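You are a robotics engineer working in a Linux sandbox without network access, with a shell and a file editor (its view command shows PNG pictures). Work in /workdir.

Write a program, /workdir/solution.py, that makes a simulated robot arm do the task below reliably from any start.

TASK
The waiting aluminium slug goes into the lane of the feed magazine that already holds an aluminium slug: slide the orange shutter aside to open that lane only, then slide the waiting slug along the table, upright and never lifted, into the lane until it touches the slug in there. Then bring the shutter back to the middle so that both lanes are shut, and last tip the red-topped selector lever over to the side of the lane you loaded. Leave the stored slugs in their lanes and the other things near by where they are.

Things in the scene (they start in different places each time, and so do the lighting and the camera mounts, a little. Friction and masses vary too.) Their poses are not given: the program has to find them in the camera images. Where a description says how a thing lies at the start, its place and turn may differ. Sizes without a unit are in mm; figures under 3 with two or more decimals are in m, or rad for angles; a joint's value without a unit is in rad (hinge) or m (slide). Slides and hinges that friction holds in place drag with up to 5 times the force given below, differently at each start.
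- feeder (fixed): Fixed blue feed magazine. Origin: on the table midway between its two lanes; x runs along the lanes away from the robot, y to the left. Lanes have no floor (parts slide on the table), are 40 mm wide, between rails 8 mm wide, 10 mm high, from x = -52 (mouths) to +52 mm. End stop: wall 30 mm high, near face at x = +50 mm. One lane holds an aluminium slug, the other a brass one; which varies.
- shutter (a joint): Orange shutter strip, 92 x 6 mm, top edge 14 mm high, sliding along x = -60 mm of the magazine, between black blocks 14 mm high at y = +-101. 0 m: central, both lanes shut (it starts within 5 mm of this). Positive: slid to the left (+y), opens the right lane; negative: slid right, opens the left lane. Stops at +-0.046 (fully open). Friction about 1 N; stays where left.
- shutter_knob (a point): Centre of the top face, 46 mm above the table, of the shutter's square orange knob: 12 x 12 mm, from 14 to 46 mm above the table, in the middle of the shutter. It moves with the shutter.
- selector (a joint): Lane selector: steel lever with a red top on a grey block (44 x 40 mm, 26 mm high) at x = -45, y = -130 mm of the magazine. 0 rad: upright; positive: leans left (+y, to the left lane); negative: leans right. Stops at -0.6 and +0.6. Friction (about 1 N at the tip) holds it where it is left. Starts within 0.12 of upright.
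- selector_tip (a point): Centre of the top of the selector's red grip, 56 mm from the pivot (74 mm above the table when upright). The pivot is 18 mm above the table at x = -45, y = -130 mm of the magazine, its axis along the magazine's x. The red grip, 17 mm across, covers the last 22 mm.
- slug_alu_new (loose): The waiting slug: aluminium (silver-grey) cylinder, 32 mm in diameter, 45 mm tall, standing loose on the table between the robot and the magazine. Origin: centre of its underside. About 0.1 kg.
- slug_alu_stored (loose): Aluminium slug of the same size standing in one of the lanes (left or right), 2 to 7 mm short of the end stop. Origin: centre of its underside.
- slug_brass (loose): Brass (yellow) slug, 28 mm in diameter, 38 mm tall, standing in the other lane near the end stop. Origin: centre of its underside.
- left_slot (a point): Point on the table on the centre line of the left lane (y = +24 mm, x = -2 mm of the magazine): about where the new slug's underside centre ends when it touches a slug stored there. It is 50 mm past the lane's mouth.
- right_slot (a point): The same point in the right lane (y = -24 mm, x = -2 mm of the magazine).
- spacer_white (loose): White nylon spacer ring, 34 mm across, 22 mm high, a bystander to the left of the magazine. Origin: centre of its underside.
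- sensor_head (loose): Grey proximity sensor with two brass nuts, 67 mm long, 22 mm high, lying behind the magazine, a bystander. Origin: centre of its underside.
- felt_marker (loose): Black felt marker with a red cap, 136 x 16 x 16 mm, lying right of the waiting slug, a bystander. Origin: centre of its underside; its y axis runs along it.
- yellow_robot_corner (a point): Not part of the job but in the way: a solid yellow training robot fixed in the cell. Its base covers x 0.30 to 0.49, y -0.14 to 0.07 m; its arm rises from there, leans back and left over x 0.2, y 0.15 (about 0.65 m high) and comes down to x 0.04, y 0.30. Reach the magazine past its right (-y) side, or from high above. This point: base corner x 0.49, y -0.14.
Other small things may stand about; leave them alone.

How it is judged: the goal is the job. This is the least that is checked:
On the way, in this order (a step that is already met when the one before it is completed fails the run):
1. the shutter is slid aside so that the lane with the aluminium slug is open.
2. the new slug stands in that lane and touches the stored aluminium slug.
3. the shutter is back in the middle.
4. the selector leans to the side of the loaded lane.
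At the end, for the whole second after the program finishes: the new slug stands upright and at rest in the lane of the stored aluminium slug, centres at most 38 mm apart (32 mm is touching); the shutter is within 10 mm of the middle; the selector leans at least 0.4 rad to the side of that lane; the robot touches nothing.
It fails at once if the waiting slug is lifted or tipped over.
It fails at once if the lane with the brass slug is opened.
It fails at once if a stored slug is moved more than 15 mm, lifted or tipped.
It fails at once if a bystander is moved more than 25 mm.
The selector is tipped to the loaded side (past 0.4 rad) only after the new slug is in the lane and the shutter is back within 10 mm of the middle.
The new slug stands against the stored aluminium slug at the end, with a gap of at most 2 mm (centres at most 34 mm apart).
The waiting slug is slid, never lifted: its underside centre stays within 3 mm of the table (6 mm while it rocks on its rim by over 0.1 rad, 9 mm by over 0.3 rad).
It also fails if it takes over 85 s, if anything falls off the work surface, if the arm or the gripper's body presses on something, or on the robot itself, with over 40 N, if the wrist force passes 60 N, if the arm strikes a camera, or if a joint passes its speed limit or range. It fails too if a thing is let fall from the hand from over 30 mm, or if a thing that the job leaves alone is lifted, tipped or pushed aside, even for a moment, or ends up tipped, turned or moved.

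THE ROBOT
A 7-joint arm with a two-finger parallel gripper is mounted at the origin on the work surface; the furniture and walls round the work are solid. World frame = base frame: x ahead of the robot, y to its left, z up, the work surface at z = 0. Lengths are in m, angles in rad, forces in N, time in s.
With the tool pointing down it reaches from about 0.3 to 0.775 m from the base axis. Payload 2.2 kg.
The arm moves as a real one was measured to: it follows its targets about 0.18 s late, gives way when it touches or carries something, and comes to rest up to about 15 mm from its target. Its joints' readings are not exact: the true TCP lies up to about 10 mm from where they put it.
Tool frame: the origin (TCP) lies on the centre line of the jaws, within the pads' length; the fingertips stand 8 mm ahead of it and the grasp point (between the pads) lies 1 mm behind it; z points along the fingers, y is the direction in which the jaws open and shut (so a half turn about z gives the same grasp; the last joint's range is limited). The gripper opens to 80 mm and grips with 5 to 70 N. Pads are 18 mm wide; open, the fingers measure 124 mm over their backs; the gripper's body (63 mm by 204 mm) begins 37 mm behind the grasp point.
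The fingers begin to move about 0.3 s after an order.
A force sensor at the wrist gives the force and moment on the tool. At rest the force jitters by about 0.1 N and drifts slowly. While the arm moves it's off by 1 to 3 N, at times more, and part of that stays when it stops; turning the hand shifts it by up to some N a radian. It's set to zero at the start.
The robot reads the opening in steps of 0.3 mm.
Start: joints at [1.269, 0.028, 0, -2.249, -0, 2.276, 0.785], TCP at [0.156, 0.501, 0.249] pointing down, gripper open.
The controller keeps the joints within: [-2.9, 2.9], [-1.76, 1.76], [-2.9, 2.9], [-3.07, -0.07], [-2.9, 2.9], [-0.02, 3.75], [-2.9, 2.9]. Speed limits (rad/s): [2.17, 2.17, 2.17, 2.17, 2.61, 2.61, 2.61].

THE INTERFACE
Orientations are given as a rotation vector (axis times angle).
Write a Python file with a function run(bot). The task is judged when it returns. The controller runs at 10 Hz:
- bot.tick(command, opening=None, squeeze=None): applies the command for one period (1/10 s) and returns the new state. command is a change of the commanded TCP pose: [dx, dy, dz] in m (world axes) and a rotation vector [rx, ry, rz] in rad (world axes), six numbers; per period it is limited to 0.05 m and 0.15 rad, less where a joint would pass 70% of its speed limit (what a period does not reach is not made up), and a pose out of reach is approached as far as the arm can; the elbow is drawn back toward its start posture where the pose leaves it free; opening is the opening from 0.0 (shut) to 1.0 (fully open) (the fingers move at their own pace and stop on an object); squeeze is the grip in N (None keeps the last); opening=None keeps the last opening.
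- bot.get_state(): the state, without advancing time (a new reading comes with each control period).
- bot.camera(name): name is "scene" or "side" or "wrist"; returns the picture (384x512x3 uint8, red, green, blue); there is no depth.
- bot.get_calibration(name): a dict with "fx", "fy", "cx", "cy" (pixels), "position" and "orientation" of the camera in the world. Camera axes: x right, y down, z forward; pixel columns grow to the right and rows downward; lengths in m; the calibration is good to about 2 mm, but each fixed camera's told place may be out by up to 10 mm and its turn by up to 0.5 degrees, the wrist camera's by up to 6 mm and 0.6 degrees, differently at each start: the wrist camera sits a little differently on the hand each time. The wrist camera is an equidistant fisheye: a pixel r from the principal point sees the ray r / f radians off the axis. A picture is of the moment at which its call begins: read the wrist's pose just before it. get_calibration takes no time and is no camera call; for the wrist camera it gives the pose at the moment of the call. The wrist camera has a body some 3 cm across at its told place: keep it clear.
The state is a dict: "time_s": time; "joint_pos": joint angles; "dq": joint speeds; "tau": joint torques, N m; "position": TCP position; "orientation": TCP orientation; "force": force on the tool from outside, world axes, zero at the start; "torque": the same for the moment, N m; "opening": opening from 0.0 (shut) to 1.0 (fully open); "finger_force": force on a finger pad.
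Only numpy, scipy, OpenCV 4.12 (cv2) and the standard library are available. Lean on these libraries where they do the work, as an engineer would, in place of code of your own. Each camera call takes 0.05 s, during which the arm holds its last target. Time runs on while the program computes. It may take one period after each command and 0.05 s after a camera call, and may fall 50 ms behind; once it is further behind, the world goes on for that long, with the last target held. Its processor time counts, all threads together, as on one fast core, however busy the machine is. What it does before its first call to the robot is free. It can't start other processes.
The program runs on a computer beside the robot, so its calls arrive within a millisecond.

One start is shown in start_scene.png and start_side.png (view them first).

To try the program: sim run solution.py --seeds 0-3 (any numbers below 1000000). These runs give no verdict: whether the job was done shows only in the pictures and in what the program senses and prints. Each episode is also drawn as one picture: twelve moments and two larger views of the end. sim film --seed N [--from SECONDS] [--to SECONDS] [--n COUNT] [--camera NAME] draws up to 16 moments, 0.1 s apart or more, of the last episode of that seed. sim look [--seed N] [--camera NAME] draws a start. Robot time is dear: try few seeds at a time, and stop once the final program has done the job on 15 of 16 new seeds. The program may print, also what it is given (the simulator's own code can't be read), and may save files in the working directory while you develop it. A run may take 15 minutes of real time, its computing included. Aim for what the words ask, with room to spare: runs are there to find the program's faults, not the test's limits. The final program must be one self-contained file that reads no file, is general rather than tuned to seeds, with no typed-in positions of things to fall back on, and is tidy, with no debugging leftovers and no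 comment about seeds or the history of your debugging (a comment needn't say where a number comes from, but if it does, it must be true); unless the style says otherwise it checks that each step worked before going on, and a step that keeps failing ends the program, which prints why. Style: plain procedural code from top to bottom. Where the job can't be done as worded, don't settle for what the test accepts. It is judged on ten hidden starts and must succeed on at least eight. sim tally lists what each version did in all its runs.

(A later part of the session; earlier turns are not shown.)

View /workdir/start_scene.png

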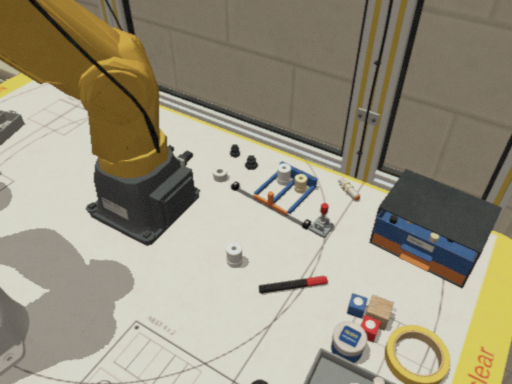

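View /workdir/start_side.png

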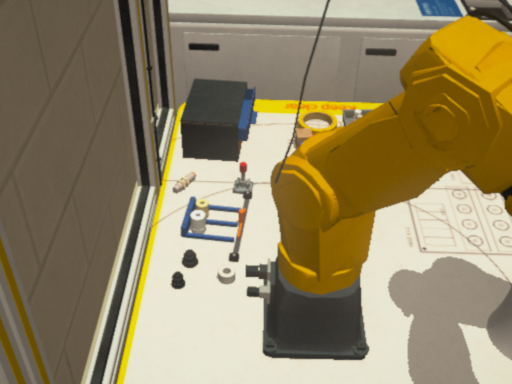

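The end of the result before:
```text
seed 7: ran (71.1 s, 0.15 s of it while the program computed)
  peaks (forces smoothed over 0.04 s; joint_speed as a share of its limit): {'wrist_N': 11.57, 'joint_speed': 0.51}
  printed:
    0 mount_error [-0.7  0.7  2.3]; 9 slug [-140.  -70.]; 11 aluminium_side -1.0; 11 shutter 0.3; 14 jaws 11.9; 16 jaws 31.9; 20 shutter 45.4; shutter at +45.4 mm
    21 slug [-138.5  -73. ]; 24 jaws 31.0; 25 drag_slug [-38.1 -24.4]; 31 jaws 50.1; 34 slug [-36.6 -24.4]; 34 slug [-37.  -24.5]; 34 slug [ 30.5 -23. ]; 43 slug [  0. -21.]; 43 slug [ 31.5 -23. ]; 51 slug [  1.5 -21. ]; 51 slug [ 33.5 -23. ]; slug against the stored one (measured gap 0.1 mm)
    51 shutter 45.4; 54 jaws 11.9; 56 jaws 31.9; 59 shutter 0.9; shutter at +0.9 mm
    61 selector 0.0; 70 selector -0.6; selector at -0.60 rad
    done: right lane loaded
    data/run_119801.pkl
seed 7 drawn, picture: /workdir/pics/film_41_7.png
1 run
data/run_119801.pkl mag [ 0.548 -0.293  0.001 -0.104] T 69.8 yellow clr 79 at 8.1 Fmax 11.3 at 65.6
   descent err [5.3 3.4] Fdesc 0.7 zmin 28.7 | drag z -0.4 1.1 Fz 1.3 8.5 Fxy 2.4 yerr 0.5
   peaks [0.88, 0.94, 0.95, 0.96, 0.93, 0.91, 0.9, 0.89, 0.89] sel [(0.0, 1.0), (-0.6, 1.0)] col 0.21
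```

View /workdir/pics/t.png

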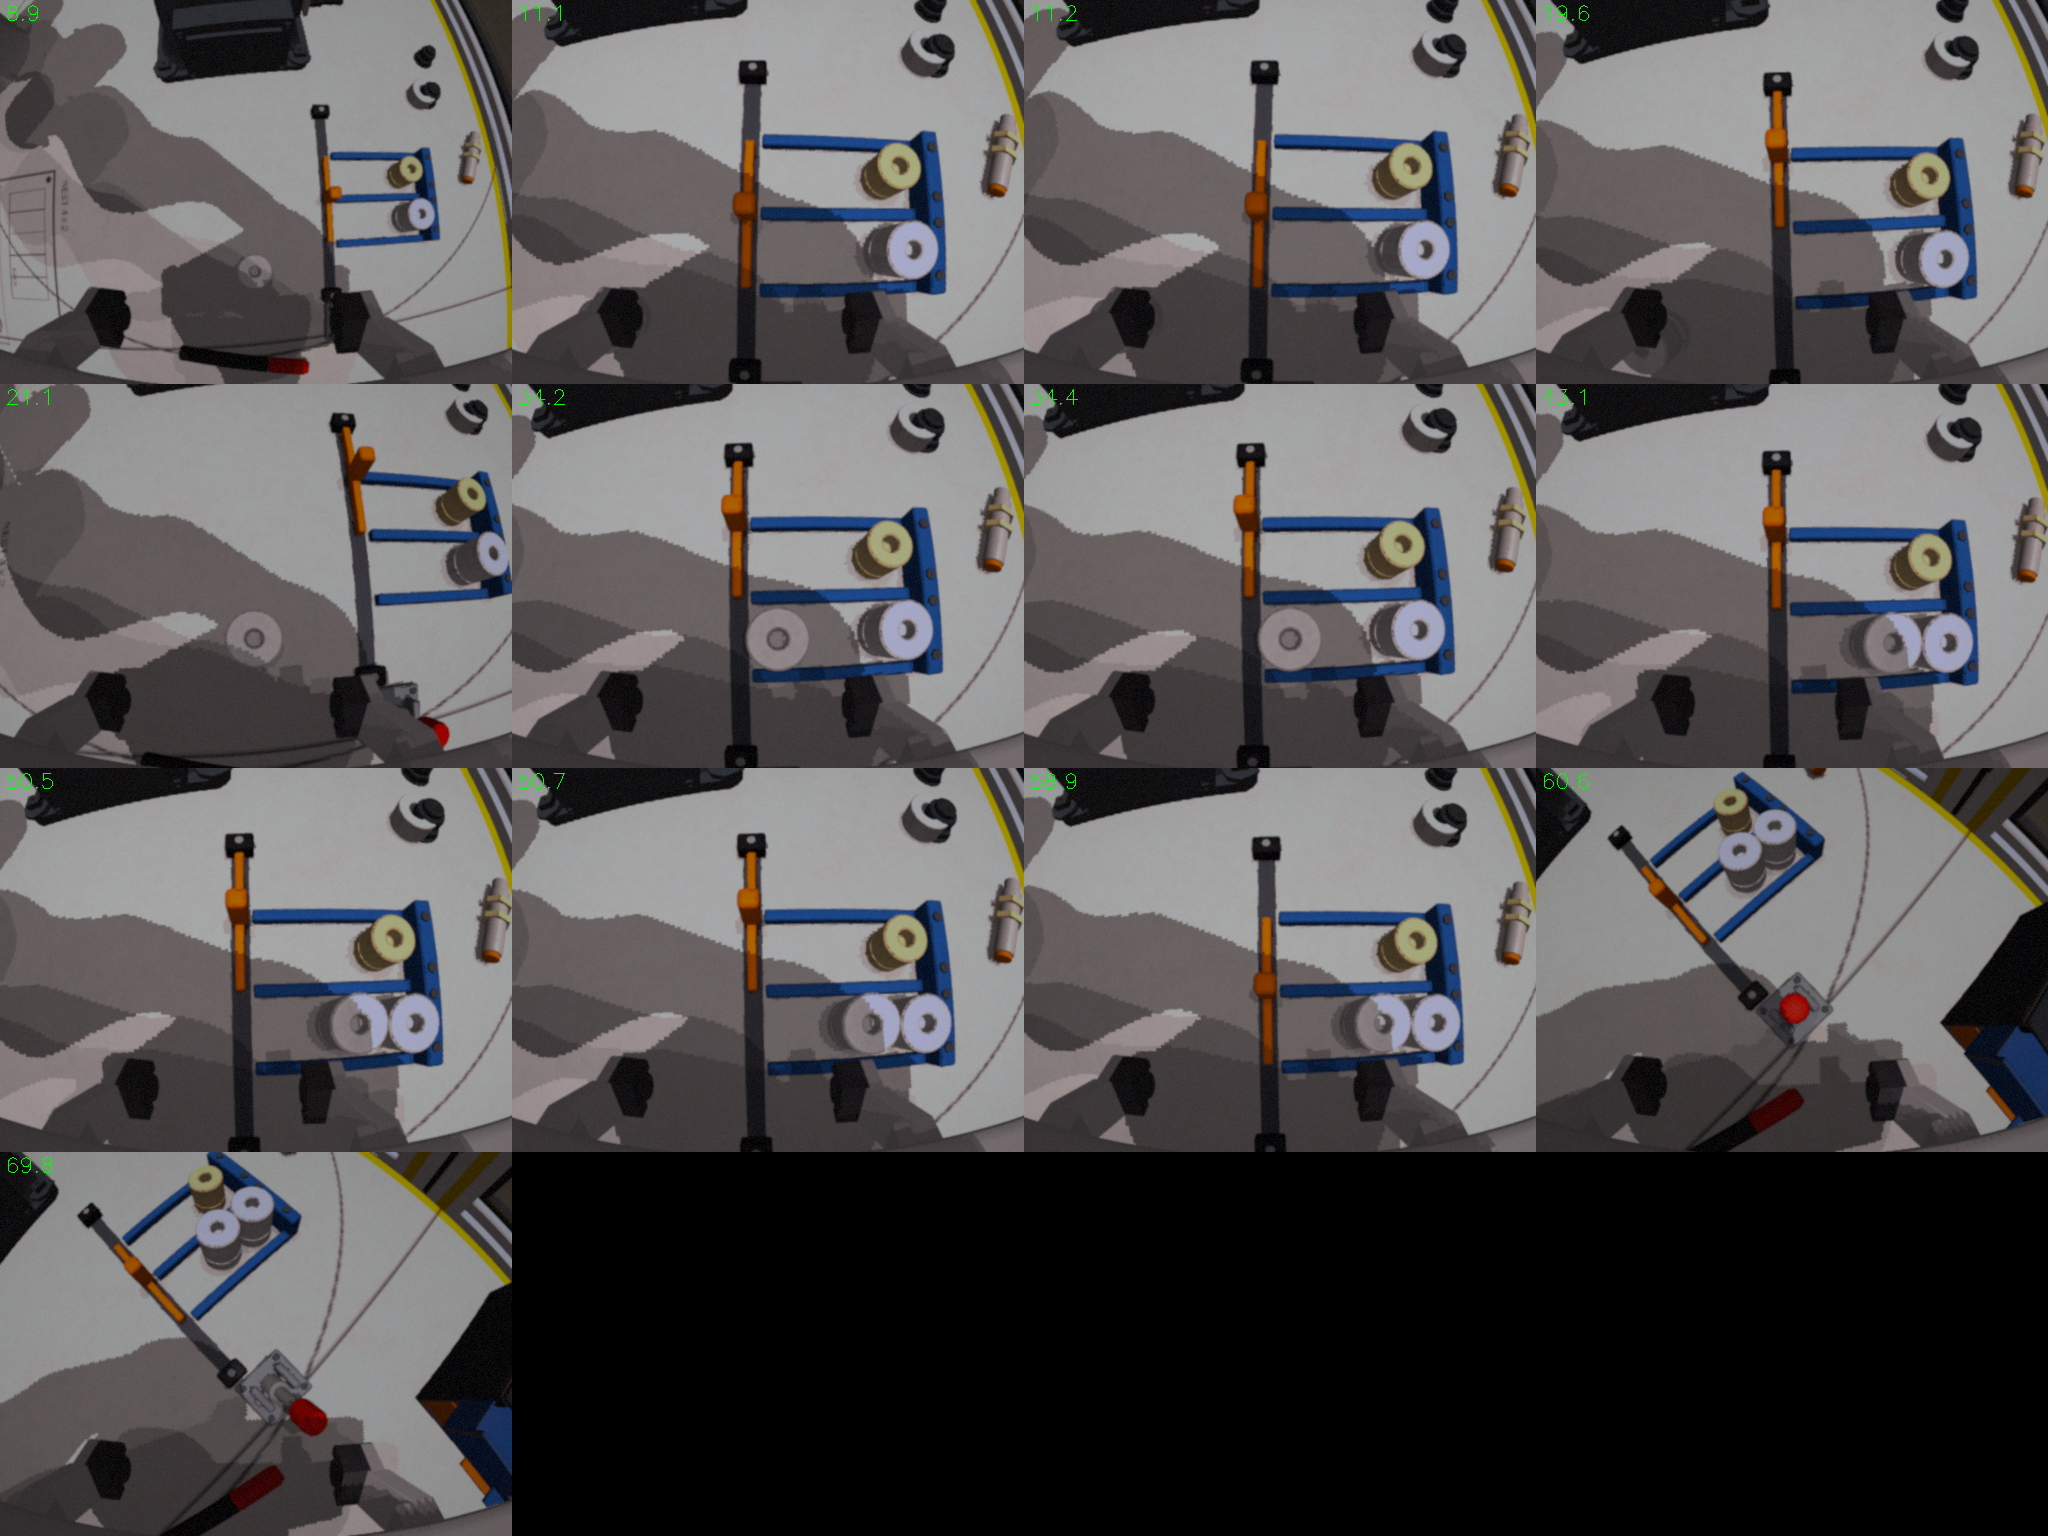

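```bash
cd /workdir && cat solution.py && sim tally
```

```text
"""Load the waiting aluminium slug into its lane of the feed magazine.

The hand crosses the yellow robot from high above, then works with its jaws
along the lanes and its body leaning to the right: upright, the forearm would
hit the yellow robot. Lengths are in m, angles in rad, forces in N. A magazine
pose is (x, y, table height, yaw) in the frame of the arm's own readings.
"""
import cv2
import numpy as np
from scipy.interpolate import PchipInterpolator
from scipy.ndimage import map_coordinates
from scipy.optimize import least_squares
from scipy.spatial.transform import Rotation

# The magazine and its parts, in the magazine's frame.
LANE_Y = 0.024
RAIL_YS = (-0.048, 0.0, 0.048)
RAIL_HALF_WIDTH, RAIL_HEIGHT, RAIL_ROUNDING, MOUTH_X = 0.004, 0.010, 0.002, -0.052
SHUTTER_X, SHUTTER_HALF_LENGTH, SHUTTER_HEIGHT = -0.060, 0.046, 0.014
SHUTTER_TRAVEL, KNOB_WIDTH = 0.046, 0.012
PIVOT = np.array([-0.045, -0.130, 0.018])
LEVER_LENGTH, GRIP_RADIUS = 0.056, 0.0085
SLUG_RADIUS, SLUG_HEIGHT = 0.016, 0.045
FACE_RADIUS, BORE_RADIUS = 0.015, 0.0053   # the slug's chamfered top face
BRASS_HEIGHT, STORED_X = 0.038, 0.031
YELLOW_ROBOT_Y = -0.14  # the right side of its base, world frame

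# The hand.
MAX_OPENING, PAD_HALF_WIDTH = 0.080, 0.009
LEAN = np.radians(32)
PAD_LANDMARK = np.array([-0.0054, 0.0, 0.0051])  # midway between the pads' visible edges
FINGER_BACK = 0.0165    # from the TCP to where a shut finger's back meets a slug
BODY_HALF_LENGTH = 0.102
BODY_LOW_SIDE = (0.015, 0.059)  # this far aside of the TCP the body is below the selector's top
CLEAR_HEIGHT = 0.090    # TCP height at which the hand clears the slugs and the knob
GRASP_HEIGHT = 0.039    # low enough to grip, with the hand's body above the knob
PUSH_HEIGHT = 0.034
STAGING_X = -0.110      # the slug is lined up with its lane here ...
RELEASE_X = -0.038      # ... and let go here, short of the stored slug

# Motion.
PERIOD = 0.1
PRESS_FORCE = 3.5       # keeps the gripped slug on the table
CRASH_FORCE = 25.0
ATTEMPTS = 3

# Each colour as its strong and its weak channel.
BLUE, ORANGE, RED = (2, 0), (0, 2), (0, 1)


class StepFailed(Exception):
    """The job can't go on; the message says why."""


class NotSeen(StepFailed):
    """A picture doesn't show what was looked for."""


# ---------------------------------------------------------------- geometry

def grid(xs, ys, zs):
    """All combinations of the given coordinates, one point per row."""
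    return np.stack(np.meshgrid(xs, ys, zs, indexing="ij"), -1).reshape(-1, 3)


def to_world(mag, points):
    return Rotation.from_euler("z", mag[3]).apply(points) + mag[:3]


def to_magazine(mag, points):
    return Rotation.from_euler("z", -mag[3]).apply(points - mag[:3])


def hand_rotation(heading, lean):
    """Tool down, camera towards `heading`, body leaning the opposite way."""
    return Rotation.from_euler("xyz", [np.pi, -lean, heading])


def working_rotation(mag, turn=0.0):
    """Jaws along the lanes (or turned from them), body leaning to the right."""
    return hand_rotation(mag[3] + np.pi / 2 + turn, LEAN)


def turn_clear_of_selector(slug):
    """The least turn of the hand that keeps its body off the selector at the slug."""
    dx, dy = PIVOT[:2] - slug
    for turn in sorted(np.radians(np.arange(-60, 31, 5)), key=abs):
        along = dx * np.cos(turn) + dy * np.sin(turn)
        aside = dx * np.sin(turn) - dy * np.cos(turn)
        gap_along = max(along - BODY_HALF_LENGTH, 0.0)
        gap_aside = max(BODY_LOW_SIDE[0] - aside, aside - BODY_LOW_SIDE[1], 0.0)
        if np.hypot(gap_along, gap_aside) > 0.027:
            return turn
    raise StepFailed("the slug stands too near the selector to be gripped")


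def route_into_lane(slug, turn, lane_y):
    """Where the slug is taken, and how the hand is turned there, leg by leg."""
    route = []
    if slug[1] < -0.044:
        # Here the hand's body is level with the selector: go round behind it.
        away = slug - PIVOT[:2]
        if turn != 0.0 and np.linalg.norm(away) < 0.145:
            route.append((PIVOT[:2] + 0.150 * away / np.linalg.norm(away), turn))
        route.append((np.array([-0.175, -LANE_Y]), 0.0))
    return route + [(np.array([x, lane_y]), 0.0) for x in (STAGING_X, RELEASE_X)]


def selector_rotation(mag):
    """Hand for pushing the selector with the side of its shut fingers.

    Pitched back, which keeps the elbow high, and leaning away from the
    toolbox on the right or the yellow robot on the left, whichever is nearer.
    """
    lean = np.interp(to_world(mag, PIVOT)[1], [-0.46, -0.34], [-0.2, 0.2])
    pitch = Rotation.from_rotvec(-0.35 * np.array([-np.sin(mag[3]), np.cos(mag[3]), 0.0]))
    return pitch * hand_rotation(mag[3] + np.pi / 2, lean)


# ------------------------------------------------------------------ vision

def take_view(bot, name, mount_error=np.zeros(3)):
    """A white-balanced picture together with the calibration it was taken with."""
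    view = dict(bot.get_calibration(name))
    tool = Rotation.from_rotvec(bot.get_state()["orientation"])
    view["position"] = view["position"] + tool.apply(mount_error)
    view["rotation"] = Rotation.from_rotvec(view["orientation"])
    view["fisheye"] = name == "wrist"
    picture = bot.camera(name)
    # The table fills most of the picture: take its colour for white.
    white = np.percentile(picture[::4, ::4], 70, axis=(0, 1))
    view["picture"] = cv2.transform(picture, np.diag(white.mean() / white))
    return view


def project(view, points):
    """Pixel (column, row) of each world point."""
    p = view["rotation"].apply(np.atleast_2d(points) - view["position"], inverse=True)
    if view["fisheye"]:
        off_axis = np.hypot(p[:, 0], p[:, 1]) + 1e-12
        scale = np.arctan2(off_axis, p[:, 2]) / off_axis
    else:
        scale = 1 / p[:, 2]
    return p[:, :2] * scale[:, None] * [view["fx"], view["fy"]] + [view["cx"], view["cy"]]


def sample(view, image, points):
    """Values of a one-channel image where the world points are seen."""
    return map_coordinates(image, project(view, points).T[::-1], order=1, mode="nearest")


def top_view(view, image, mag, xs, ys, z):
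    """The image mapped onto a level plane; rows follow xs and columns ys."""
    pixels = project(view, to_world(mag, grid(xs, ys, z)))
    pixels = pixels.astype(np.float32).reshape(len(xs), len(ys), 2)
    return cv2.remap(image, pixels, None, cv2.INTER_LINEAR)


def colourfulness(view, colour):
    """How strongly each pixel shows the colour; 0 for grey."""
    strong, weak = (view["picture"][..., channel].astype(np.float32) for channel in colour)
    return (strong - weak) / (strong + weak + 40)


def colour_mask(view, colour):
    """Pixels of the colour, judged against their neighbours because haze dulls it in patches."""
    level = cv2.GaussianBlur(colourfulness(view, colour), (3, 3), 0.6)
    strongest_near = cv2.dilate(level, np.ones((11, 11)))
    return np.float32(level > np.maximum(0.25 * strongest_near, 0.11))


def find_pad(view, guess):
    """Pixel of the innermost edge of the black finger pad near pixel `guess`."""
    left, top = np.round(guess).astype(int) - (40, 55)
    grey = cv2.blur(view["picture"].mean(axis=2), (3, 3))[top:top + 110, left:left + 80]
    darkest, _, (col, row), _ = cv2.minMaxLoc(cv2.blur(grey, (15, 31))[30:-30, 15:-15])
    col, row = col + 15, row + 30
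    dark = cv2.morphologyEx(np.uint8(grey < darkest + 22), cv2.MORPH_OPEN, np.ones((5, 5)))
    cols = np.flatnonzero(dark[row - 12:row + 12].mean(axis=0) > 0.2)
    cols = max(np.split(cols, np.flatnonzero(np.diff(cols) > 12) + 1), key=len)
    edge, outward = (cols[-1], -1) if guess[0] < view["cx"] else (cols[0], 1)
    rows = np.flatnonzero(dark[:, edge + outward * np.arange(14)].any(axis=1))
    rows = rows[abs(rows - row) < 48]
    return np.array([left + edge, top + (rows[0] + rows[-1]) / 2])


def find_mount_error(bot):
    """Shift of the wrist camera (tool frame) that explains where it sees the open pads."""
    state = bot.get_state()
    view = take_view(bot, "wrist")
    tool = Rotation.from_rotvec(state["orientation"])
    sides = grid(0.0, [-MAX_OPENING / 2, MAX_OPENING / 2], 0.0)

    def pixels(points):
        return project(view, state["position"] + tool.apply(points))

    seen = np.array([find_pad(view, guess) for guess in pixels(1.15 * sides)])
    fit = least_squares(lambda shift: (pixels(PAD_LANDMARK + sides - shift) - seen).ravel(),
                        np.zeros(3), x_scale=1e-3)
    if np.linalg.norm(fit.x) > 0.009 or abs(fit.fun).max() > 4:
        print("finger pads unclear: using the wrist camera's told place")
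        return np.zeros(3)
    return fit.x


def search_magazine(view, xs, ys):
    """Rough magazine pose: the best match of blue rails behind an orange strip in the area."""
    blue = top_view(view, colourfulness(view, BLUE), np.zeros(4), xs, ys, RAIL_HEIGHT / 2)
    step = xs[1] - xs[0]
    border = round(0.074 / step)
    span = np.arange(-border, border + 1) * step
    best_score, best_pose = 0.0, None
    for yaw in np.radians(np.arange(-30, 31, 3)):
        x, y, _ = to_magazine(np.array([0, 0, 0, yaw]), grid(span, span, 0.0)).T
        rails = (abs(x) < -MOUTH_X) & (abs(y[:, None] - RAIL_YS).min(axis=1) < RAIL_HALF_WIDTH)
        strip = (abs(x - SHUTTER_X) < 0.004) & (abs(y) < SHUTTER_HALF_LENGTH)
        template = cv2.blur((np.float32(rails) - strip).reshape(len(span), -1), (3, 3))
        _, peak, _, (col, row) = cv2.minMaxLoc(
            cv2.matchTemplate(blue, template, cv2.TM_CCOEFF_NORMED))
        if peak > best_score:
            best_score, best_pose = peak, np.array([xs[row + border], ys[col + border], 0.0, yaw])
    if best_score < 0.35:
        raise NotSeen("the magazine is not to be seen")
    return best_pose


def rail_outline(eye):
    """Points on the outlines of the rails' flanks and of their ends, as seen from `eye`."""
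    def outline(points, outward):
        # A face turned towards the eye ends at its foot, a hidden one at its top.
        core = points - RAIL_ROUNDING * outward
        across = (eye - core[0]) @ outward
        core[:, 2] = RAIL_ROUNDING if across > 0 else RAIL_HEIGHT - RAIL_ROUNDING
        normal = outward * eye[2] - [0.0, 0.0, across]
        return core + RAIL_ROUNDING * normal / np.linalg.norm(normal)

    flanks = [outline(grid(np.linspace(-0.047, 0.015, 16), rail + side * RAIL_HALF_WIDTH, 0.0),
                      np.array([0.0, side, 0.0])) for rail in RAIL_YS for side in (-1, 1)]
    # The knob may hide the middle rail's end.
    ends = [outline(grid(MOUTH_X, rail + np.linspace(-0.002, 0.002, 8), 0.0),
                    np.array([-1.0, 0.0, 0.0])) for rail in RAIL_YS[::2]]
    return np.vstack(flanks), np.vstack(ends)


def fit_magazine(view, guess):
    """Exact magazine pose: puts the rails' outlines on the edges of the blue region."""
    blue = cv2.morphologyEx(np.uint8(colour_mask(view, BLUE)), cv2.MORPH_OPEN, np.ones((3, 3)))
    edge_distance = cv2.GaussianBlur(
        cv2.distanceTransform(1 - blue, cv2.DIST_L2, 5)
        - cv2.distanceTransform(blue, cv2.DIST_L2, 5), (3, 3), 0)
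    flanks, ends = rail_outline(to_magazine(guess, view["position"]))

    def misses(pose, points):
        # pose[4] is how many pixels blur has shrunk the blue region.
        return sample(view, edge_distance, to_world(pose, points)) - pose[4]

    # The flanks place it across the lanes and the ends along them; then all is refined.
    pose = np.r_[guess, 0.5]
    shifts = np.linspace(-0.012, 0.012, 33)
    for points, offsets in ((flanks, grid(0.0, shifts, 0.0)), (ends, grid(shifts, 0.0, 0.0))):
        pose = min((np.r_[origin, pose[3:]] for origin in to_world(pose, offsets)),
                   key=lambda trial: np.minimum(abs(misses(trial, points)), 4).sum())
    pose = least_squares(misses, pose, args=(np.vstack([flanks, ends]),), loss="cauchy",
                         x_scale=[1e-3, 1e-3, 3e-3, 1e-2, 1.0]).x
    fits = all(np.mean(abs(misses(pose, points)) < 1.5) > 0.55 for points in (flanks, ends))
    if not fits or abs(pose[4]) > 2.5:
        raise NotSeen("the magazine's rails don't match the picture")
    return pose[:4]


def find_slug(view, mag, centre, within, step=0.0005):
    """Centre (magazine x, y) of the slug's top that lies `within` (x, y) of `centre`.

    Aluminium has nearly the table's colour, so this looks for the round edges
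    of the top face and its bore, whichever way their contrast goes.
    """
    border = round(0.020 / step)
    xs, ys = (c + step * np.arange(-round(r / step) - border, round(r / step) + border + 1)
              for c, r in zip(centre, within))
    logs = cv2.GaussianBlur(np.log(view["picture"] + np.float32(20)), (0, 0), 1.0)
    brightness_and_tint = np.dstack([logs.mean(axis=2), logs[..., 0] - logs[..., 2]])
    gx, gy = np.gradient(top_view(view, brightness_and_tint, mag, xs, ys, SLUG_HEIGHT),
                         step / 0.001, axis=(0, 1))
    strength = (gx ** 2 + gy ** 2).sum(axis=2) + 0.004 ** 2
    span = step * np.arange(-border, border + 1)
    x, y = np.meshgrid(span, span, indexing="ij")
    rings = [np.exp(-((np.hypot(x, y) - r) / 0.0007) ** 2) for r in (FACE_RADIUS, BORE_RADIUS)]
    weight = 0.65 * rings[0] / rings[0].sum() + 0.35 * rings[1] / rings[1].sum()
    double_angle = 2 * np.arctan2(y, x)
    score = (cv2.filter2D((gx ** 2 - gy ** 2).sum(axis=2) / strength, -1,
                          weight * np.cos(double_angle))
             + cv2.filter2D((2 * gx * gy).sum(axis=2) / strength, -1,
                            weight * np.sin(double_angle)))
    world_y = to_world(mag, grid(xs, ys, 0.0))[:, 1].reshape(score.shape)
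    score[world_y > YELLOW_ROBOT_Y - SLUG_RADIUS] = 0.0
    _, peak, _, (col, row) = cv2.minMaxLoc(score[border:-border, border:-border])
    if peak < 0.5:
        raise NotSeen("an aluminium slug is not to be seen where it should be")
    return np.array([xs[row + border], ys[col + border]])


def find_aluminium_side(view, mag):
    """+1 if the left lane holds the aluminium slug, -1 if the right one does."""
    yellowness = colourfulness(view, ORANGE)
    patch = np.linspace(-0.008, 0.008, 9)
    left, right = (np.median(sample(view, yellowness, to_world(
        mag, grid(STORED_X + patch, y + patch, BRASS_HEIGHT)))) for y in (LANE_Y, -LANE_Y))
    if abs(left - right) < 0.04:
        raise NotSeen("can't tell the brass slug from the aluminium one")
    return 1 if right > left else -1


def find_shutter(view, mag):
    """How far the shutter stands to the left of the middle."""
    orange = colour_mask(view, ORANGE)
    ys = np.arange(-0.1, 0.1, 0.00025)
    profile = top_view(view, orange, mag, SHUTTER_X + np.linspace(-0.002, 0.002, 5), ys,
                       SHUTTER_HEIGHT).mean(axis=0)
    strip = ys[profile > 0.5]
    if len(strip) == 0 or abs(np.ptp(strip) - 2 * SHUTTER_HALF_LENGTH) > 0.008:
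        raise NotSeen("the shutter is not to be seen")
    return (strip[0] + strip[-1]) / 2


def find_selector(view, mag):
< truncated lines 326-348 >
...t is told to be
            "correction": np.zeros(3),             # offsets friction and load
            "error": np.zeros(3),
            "rotation": Rotation.from_rotvec(state["orientation"])}


def tick(arm, goal, rotation, correct=True, press_from=None):
    """One control period towards `goal`, with PI feedback against the joints' friction.

    With `press_from`, the vertical force read when unloaded, the height
    follows the force instead, so that the hand presses down by PRESS_FORCE.
    """
    command = goal + arm["correction"] + 0.4 * arm["error"]
    turn = (rotation * arm["rotation"].inv()).as_rotvec()
    state = arm["bot"].tick(np.r_[command - arm["command"], turn])
    # The arm runs 0.18 s late, so it is compared with the goal of that time.
    error = 0.2 * arm["goal"] + 0.8 * arm["last_goal"] - state["position"]
    error = np.clip(error, -0.008, 0.008) if correct else np.zeros(3)
    correction = np.clip(arm["correction"] + 0.25 * error, -0.014, 0.014)
    if press_from is not None:
        error[2] = 0.0
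        excess = state["force"][2] - press_from - PRESS_FORCE
        correction[2] = np.clip(arm["correction"][2] + 0.0003 * excess, -0.014, -0.008)
    arm.update(state=state, goal=goal, last_goal=arm["goal"], command=command,
               rotation=rotation, correction=correction, error=error)
    if np.linalg.norm(state["force"]) > CRASH_FORCE:
        raise StepFailed("the hand has run into something")


def move(arm, goal, rotation=None, speed=0.15, max_force=np.inf, press_from=None):
    """Move in a straight line. Stops and returns False if the force changes by `max_force`."""
    start, start_rotation, start_force = arm["goal"], arm["rotation"], arm["state"]["force"]
    turn = np.zeros(3) if rotation is None else (rotation * start_rotation.inv()).as_rotvec()
    duration = max(np.linalg.norm(goal - start) / speed, np.linalg.norm(turn) / 0.7, 0.4)
    for u in np.linspace(0, 1, int(np.ceil(duration / PERIOD)) + 1)[1:]:
        s = u * u * (3 - 2 * u)
        tick(arm, start + s * (goal - start), Rotation.from_rotvec(s * turn) * start_rotation,
             correct=speed <= 0.06, press_from=press_from)
        if np.linalg.norm(arm["state"]["force"] - start_force) > max_force:
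            relax(arm)
            return False
    return True


def settle(arm, tolerance=0.001, timeout=1.2, press_from=None):
    """Wait for the TCP to come to its goal."""
    axes = 3 if press_from is None else 2
    for _ in range(round(timeout / PERIOD)):
        tick(arm, arm["goal"], arm["rotation"], press_from=press_from)
        if abs(arm["goal"] - arm["state"]["position"])[:axes].max() < tolerance:
            break


def relax(arm):
    """Stop pushing: make the place where the TCP is its goal, with a slight downward bias."""
    here = arm["state"]["position"]
    arm.update(goal=here, correction=np.array([0.0, 0.0, -0.003]), error=np.zeros(3))
    tick(arm, here, arm["rotation"], correct=False)


def order_jaws(arm, width, squeeze=None):
    arm["state"] = arm["bot"].tick(np.zeros(6), width / MAX_OPENING, squeeze)


def set_jaws(arm, width, squeeze=None):
    """Move the fingers, wait for them to stop and return the width they stopped at."""
    widths = []
    while len(widths) < 5 or (abs(widths[-1] - widths[-2]) > 0.0004 and len(widths) < 25):
        order_jaws(arm, width, squeeze)
        widths.append(arm["state"]["opening"] * MAX_OPENING)
    return widths[-1]


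def rise(arm, mag, height=CLEAR_HEIGHT):
    """Go straight up, then open the jaws out of the camera's way."""
    move(arm, np.r_[arm["goal"][:2], mag[2] + height], speed=0.05)
    order_jaws(arm, MAX_OPENING)


def reach(arm, mag, point, width, rotation=None, height=CLEAR_HEIGHT):
    """Come down on a point of the magazine's frame from above; False if blocked."""
    order_jaws(arm, width)
    move(arm, to_world(mag, [point[0], point[1], height]), rotation)
    settle(arm, tolerance=0.002)
    arrived = move(arm, to_world(mag, point), speed=0.03, max_force=6.0)
    if arrived:
        settle(arm)
    return arrived


def look_down(arm, mag, eye, turn):
    """A wrist picture from the point `eye` of the magazine's frame, with the arm at rest."""
    bot = arm["bot"]
    state = bot.get_state()
    mount = Rotation.from_rotvec(state["orientation"]).apply(
        bot.get_calibration("wrist")["position"] - state["position"], inverse=True)
    rotation = working_rotation(mag, turn)
    goal = to_world(mag, eye) - rotation.apply(mount)
    if np.linalg.norm(goal - arm["goal"]) > 0.008:
        move(arm, goal, rotation)
    for _ in range(10):
        before = arm["state"]["position"]
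        tick(arm, arm["goal"], arm["rotation"], correct=False)
        if np.linalg.norm(arm["state"]["position"] - before) < 0.0004:
            break
    return take_view(bot, "wrist", arm["mount_error"])


def observe(arm, mag, eye, measure, turn=0.0):
    """The result of measure(view), tried from other eye points while it can't see."""
    for shift in ([0.0, 0.0, 0.0], [0.015, 0.015, 0.030], [-0.015, -0.020, 0.030]):
        try:
            return measure(look_down(arm, mag, np.add(eye, shift), turn))
        except NotSeen as problem:
            reason = str(problem)
    raise StepFailed(reason)


def inspect_magazine(arm, mag, measure, eye=(-0.045, -0.020, 0.205), turn=0.0):
    """A fresh magazine pose and the result of measure(view, pose), from one close picture."""
    def fit_and_measure(view):
        pose = fit_magazine(view, mag)
        return pose, measure(view, pose)

    return observe(arm, mag, eye, fit_and_measure, turn)


# ------------------------------------------------------------------- steps

def cross_yellow_robot(arm):
    """Go up, over the yellow robot and down on its right."""
    x, y, z = arm["goal"]
    start = np.arctan2(y, x)
    # Time, then the TCP's bearing, radius and height, then the hand's heading and lean.
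    route = np.array([[0.0, start, np.hypot(x, y), z, start, 0.0],
                      [1.0, start, 0.53, 0.50, start, 0.2],
                      [2.0, start, 0.37, 0.78, start, 0.5],
                      [4.4, -0.70, 0.37, 0.78, -0.70, 0.5],
                      [5.8, -0.72, 0.52, 0.50, 0.10, 0.2]])
    path = PchipInterpolator(route[:, 0], route[:, 1:])
    for t in np.arange(PERIOD, route[-1, 0] + PERIOD / 2, PERIOD):
        bearing, radius, height, heading, lean = path(t)
        goal = np.array([radius * np.cos(bearing), radius * np.sin(bearing), height])
        tick(arm, goal, hand_rotation(heading, lean), correct=False)


def survey(arm, rough):
    """The magazine's pose and the waiting slug's place, from one high picture."""
    def measure(view):
        around = np.arange(-0.13, 0.13, 0.0015)
        mag = fit_magazine(view, search_magazine(view, rough[0] + around, rough[1] + around))
        return mag, find_slug(view, mag, (-0.195, 0.0), (0.105, 0.210), step=0.001)

    # From this far right of the yellow robot the table beside it is in full view.
    eye_y = YELLOW_ROBOT_Y - 0.21 - rough[1]
    return observe(arm, rough, [-0.130, eye_y, 0.340], measure)


def slide_shutter(arm, mag, target):
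    """Bring the shutter to `target` by its knob; returns the latest magazine pose."""
    for attempt in range(ATTEMPTS + 1):
        mag, place = inspect_magazine(arm, mag, find_shutter)
        if abs(place - target) < 0.0035:
            print(f"shutter at {place * 1000:+.1f} mm")
            return mag
        if attempt == ATTEMPTS:
            raise StepFailed(f"the shutter stays at {place:.3f} m instead of {target:.3f} m")
        if reach(arm, mag, [SHUTTER_X, place, GRASP_HEIGHT], 0.032):
            if abs(set_jaws(arm, 0.0, 30.0) - KNOB_WIDTH) < 0.003:
                relax(arm)
                held = to_magazine(mag, arm["goal"])
                # Aiming 4 % long takes an opening shutter right up to its stop.
                held[1] += 1.04 * target - place
                move(arm, to_world(mag, held), speed=0.04, max_force=18.0)
                settle(arm, timeout=0.6)
                relax(arm)
            set_jaws(arm, 0.032)
        rise(arm, mag)


def drag_slug(arm, mag, slug, turn, lane_y):
    """Slide the gripped slug to the lane and into it; returns where it is left."""
    def across_jaws():
        direction = Rotation.from_euler("z", -mag[3]).apply(arm["rotation"].apply([1, 0, 0]))[:2]
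        return direction / np.linalg.norm(direction)

    relax(arm)
    # The jaws have centred the slug between them, but not across the pads.
    held = to_magazine(mag, arm["goal"])
    offset = (held[:2] - slug) @ across_jaws()
    unloaded = arm["state"]["force"][2]
    for _ in range(5):
        tick(arm, arm["goal"], arm["rotation"], press_from=unloaded)
    for place, turn in route_into_lane(slug, turn, lane_y):
        tcp = place + offset * np.array([-np.sin(turn), np.cos(turn)])
        if not move(arm, to_world(mag, [*tcp, held[2]]), working_rotation(mag, turn),
                    speed=0.04, max_force=10.0, press_from=unloaded):
            break
        if place[0] >= STAGING_X:
            settle(arm, tolerance=0.0012, press_from=unloaded)
    relax(arm)
    return to_magazine(mag, arm["goal"])[:2] - offset * across_jaws()


def bring_slug_into_lane(arm, mag, slug, lane_y):
    """Grip the slug and slide it into the lane; returns the latest magazine pose."""
    def find_it(view, pose=mag):
        return find_slug(view, pose, slug, (0.018, 0.018))

    for _ in range(ATTEMPTS):
        slug = observe(arm, mag, [*slug, 0.220], find_it)
        turn = turn_clear_of_selector(slug)
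        if reach(arm, mag, [*slug, GRASP_HEIGHT], 0.052, working_rotation(mag, turn)):
            if abs(set_jaws(arm, 0.0, 45.0) - 2 * SLUG_RADIUS) < 0.003:
                slug = drag_slug(arm, mag, slug, turn, lane_y)
            set_jaws(arm, 0.050)
        rise(arm, mag)
        if slug[0] > MOUTH_X:
            mag, slug = inspect_magazine(arm, mag, find_it)
            if abs(slug[1] - lane_y) < 0.006:
                return mag
    raise StepFailed("the slug won't go into the lane")


def push_slug_home(arm, mag, lane_y):
    """Close the gap to the stored slug with the back of a finger; returns the magazine pose."""
    def find_both(view, pose):
        return (find_slug(view, pose, (-0.022, lane_y), (0.030, 0.007)),
                find_slug(view, pose, (STORED_X, lane_y), (0.007, 0.007)))

    for attempt in range(ATTEMPTS + 1):
        mag, (slug, stored) = inspect_magazine(arm, mag, find_both)
        gap = np.linalg.norm(stored - slug) - 2 * SLUG_RADIUS
        if gap < 0.001:
            print(f"slug against the stored one (measured gap {gap * 1000:.1f} mm)")
            return mag
        if attempt == ATTEMPTS:
            raise StepFailed(f"the slug stays {gap * 1000:.1f} mm short of the stored one")
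        behind = np.array([slug[0] - SLUG_RADIUS - FINGER_BACK, lane_y + 0.002, PUSH_HEIGHT])
        if reach(arm, mag, behind - [0.010, 0.0, 0.0], 0.0):
            beyond = behind + [gap + 0.002 + 0.001 * attempt, 0.0, 0.0]
            if move(arm, to_world(mag, beyond), speed=0.018, max_force=4.0):
                settle(arm, timeout=0.5)
            # A finger that rose from here would catch the slug's rim.
            relax(arm)
            move(arm, to_world(mag, to_magazine(mag, arm["goal"]) - [0.016, 0.0, 0.0]), speed=0.04)
            settle(arm, tolerance=0.004)
        rise(arm, mag)


def tip_selector(arm, mag, side):
    """Push the selector over to its stop on `side`."""
    push_height, clear_height = 0.070, 0.115
    for attempt in range(ATTEMPTS + 1):
        mag, angle = inspect_magazine(arm, mag, find_selector, [*PIVOT[:2], 0.250], -np.pi / 4)
        if side * angle > 0.5:
            print(f"selector at {angle:+.2f} rad")
            return
        if attempt == ATTEMPTS:
            raise StepFailed(f"the selector stays at {angle:.2f} rad")
        # Come down beside the lever, then push to a few mm past where it meets its stop.
        top = min(side * LEVER_LENGTH * np.sin(angle), 0.0)
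        beside = PIVOT[1] + side * (top - GRIP_RADIUS - PAD_HALF_WIDTH - 0.009)
        beyond = PIVOT[1] + side * (0.016 + 0.003 * attempt)
        rotation = selector_rotation(mag)
        if reach(arm, mag, [PIVOT[0], beside, push_height], 0.0, rotation, clear_height):
            end = to_world(mag, [PIVOT[0], beyond, push_height])
            if move(arm, end, speed=0.025, max_force=14.0):
                settle(arm, timeout=0.5)
            relax(arm)
        rise(arm, mag, clear_height)


def run(bot):
    try:
        arm = start_arm(bot)
        rough = search_magazine(take_view(bot, "scene"),
                                np.arange(0.25, 0.8, 0.002), np.arange(-0.7, 0.1, 0.002))
        cross_yellow_robot(arm)
        mag, slug = survey(arm, rough)
        mag, side = inspect_magazine(arm, mag, find_aluminium_side)
        lane_y = side * LANE_Y

        mag = slide_shutter(arm, mag, -side * SHUTTER_TRAVEL)
        mag = bring_slug_into_lane(arm, mag, slug, lane_y)
        mag = push_slug_home(arm, mag, lane_y)
        mag = slide_shutter(arm, mag, 0.0)
        tip_selector(arm, mag, side)
        print(f"done: {'left' if side > 0 else 'right'} lane loaded")
    except StepFailed as reason:
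        print(f"stopped: {reason}")
version 1, probe.py: 2 runs, on seeds 0; peak wrist force 0 N, highest fall 0 mm, largest shift of a thing to be left alone 0 mm
version 2, probe.py: 12 runs, on seeds 0-11; peak wrist force 0 N, highest fall 0 mm, largest shift of a thing to be left alone 0 mm
version 3, probe.py: 1 runs, on seeds 0; peak wrist force 1 N, highest fall 0 mm, largest shift of a thing to be left alone 0 mm
version 4, probe.py: 1 runs, on seeds 0; peak wrist force 17 N, highest fall 0 mm, largest shift of a thing to be left alone 0 mm
version 5, logged.py: 1 runs, on seeds 0; peak wrist force 2 N, highest fall 0 mm, largest shift of a thing to be left alone 0 mm
version 6, logged.py: 1 runs, on seeds 0; peak wrist force 12 N, highest fall 0 mm, largest shift of a thing to be left alone 0 mm
version 7, logged.py: 1 runs, on seeds 0; peak wrist force 12 N, highest fall 0 mm, largest shift of a thing to be left alone 0 mm
version 8, logged.py: 4 runs, on seeds 1-4; peak wrist force 13 N, highest fall 0 mm, largest shift of a thing to be left alone 3 mm
version 9, logged.py: 6 runs, on seeds 1,4-8; peak wrist force 11 N, highest fall 1 mm, largest shift of a thing to be left alone 4 mm
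version 10, logged.py: 5 runs, on seeds 4,7,9-11; peak wrist force 12 N, highest fall 0 mm, largest shift of a thing to be left alone 4 mm
version 11, logged.py: 6 runs, on seeds 222,229-230,249,258,266; peak wrist force 13 N, highest fall 0 mm, largest shift of a thing to be left alone 3 mm
version 12, logged.py: 1 runs, on seeds 7; peak wrist force 12 N, highest fall 0 mm, largest shift of a thing to be left alone 3 mm
The program as it stands hasn't run.
```

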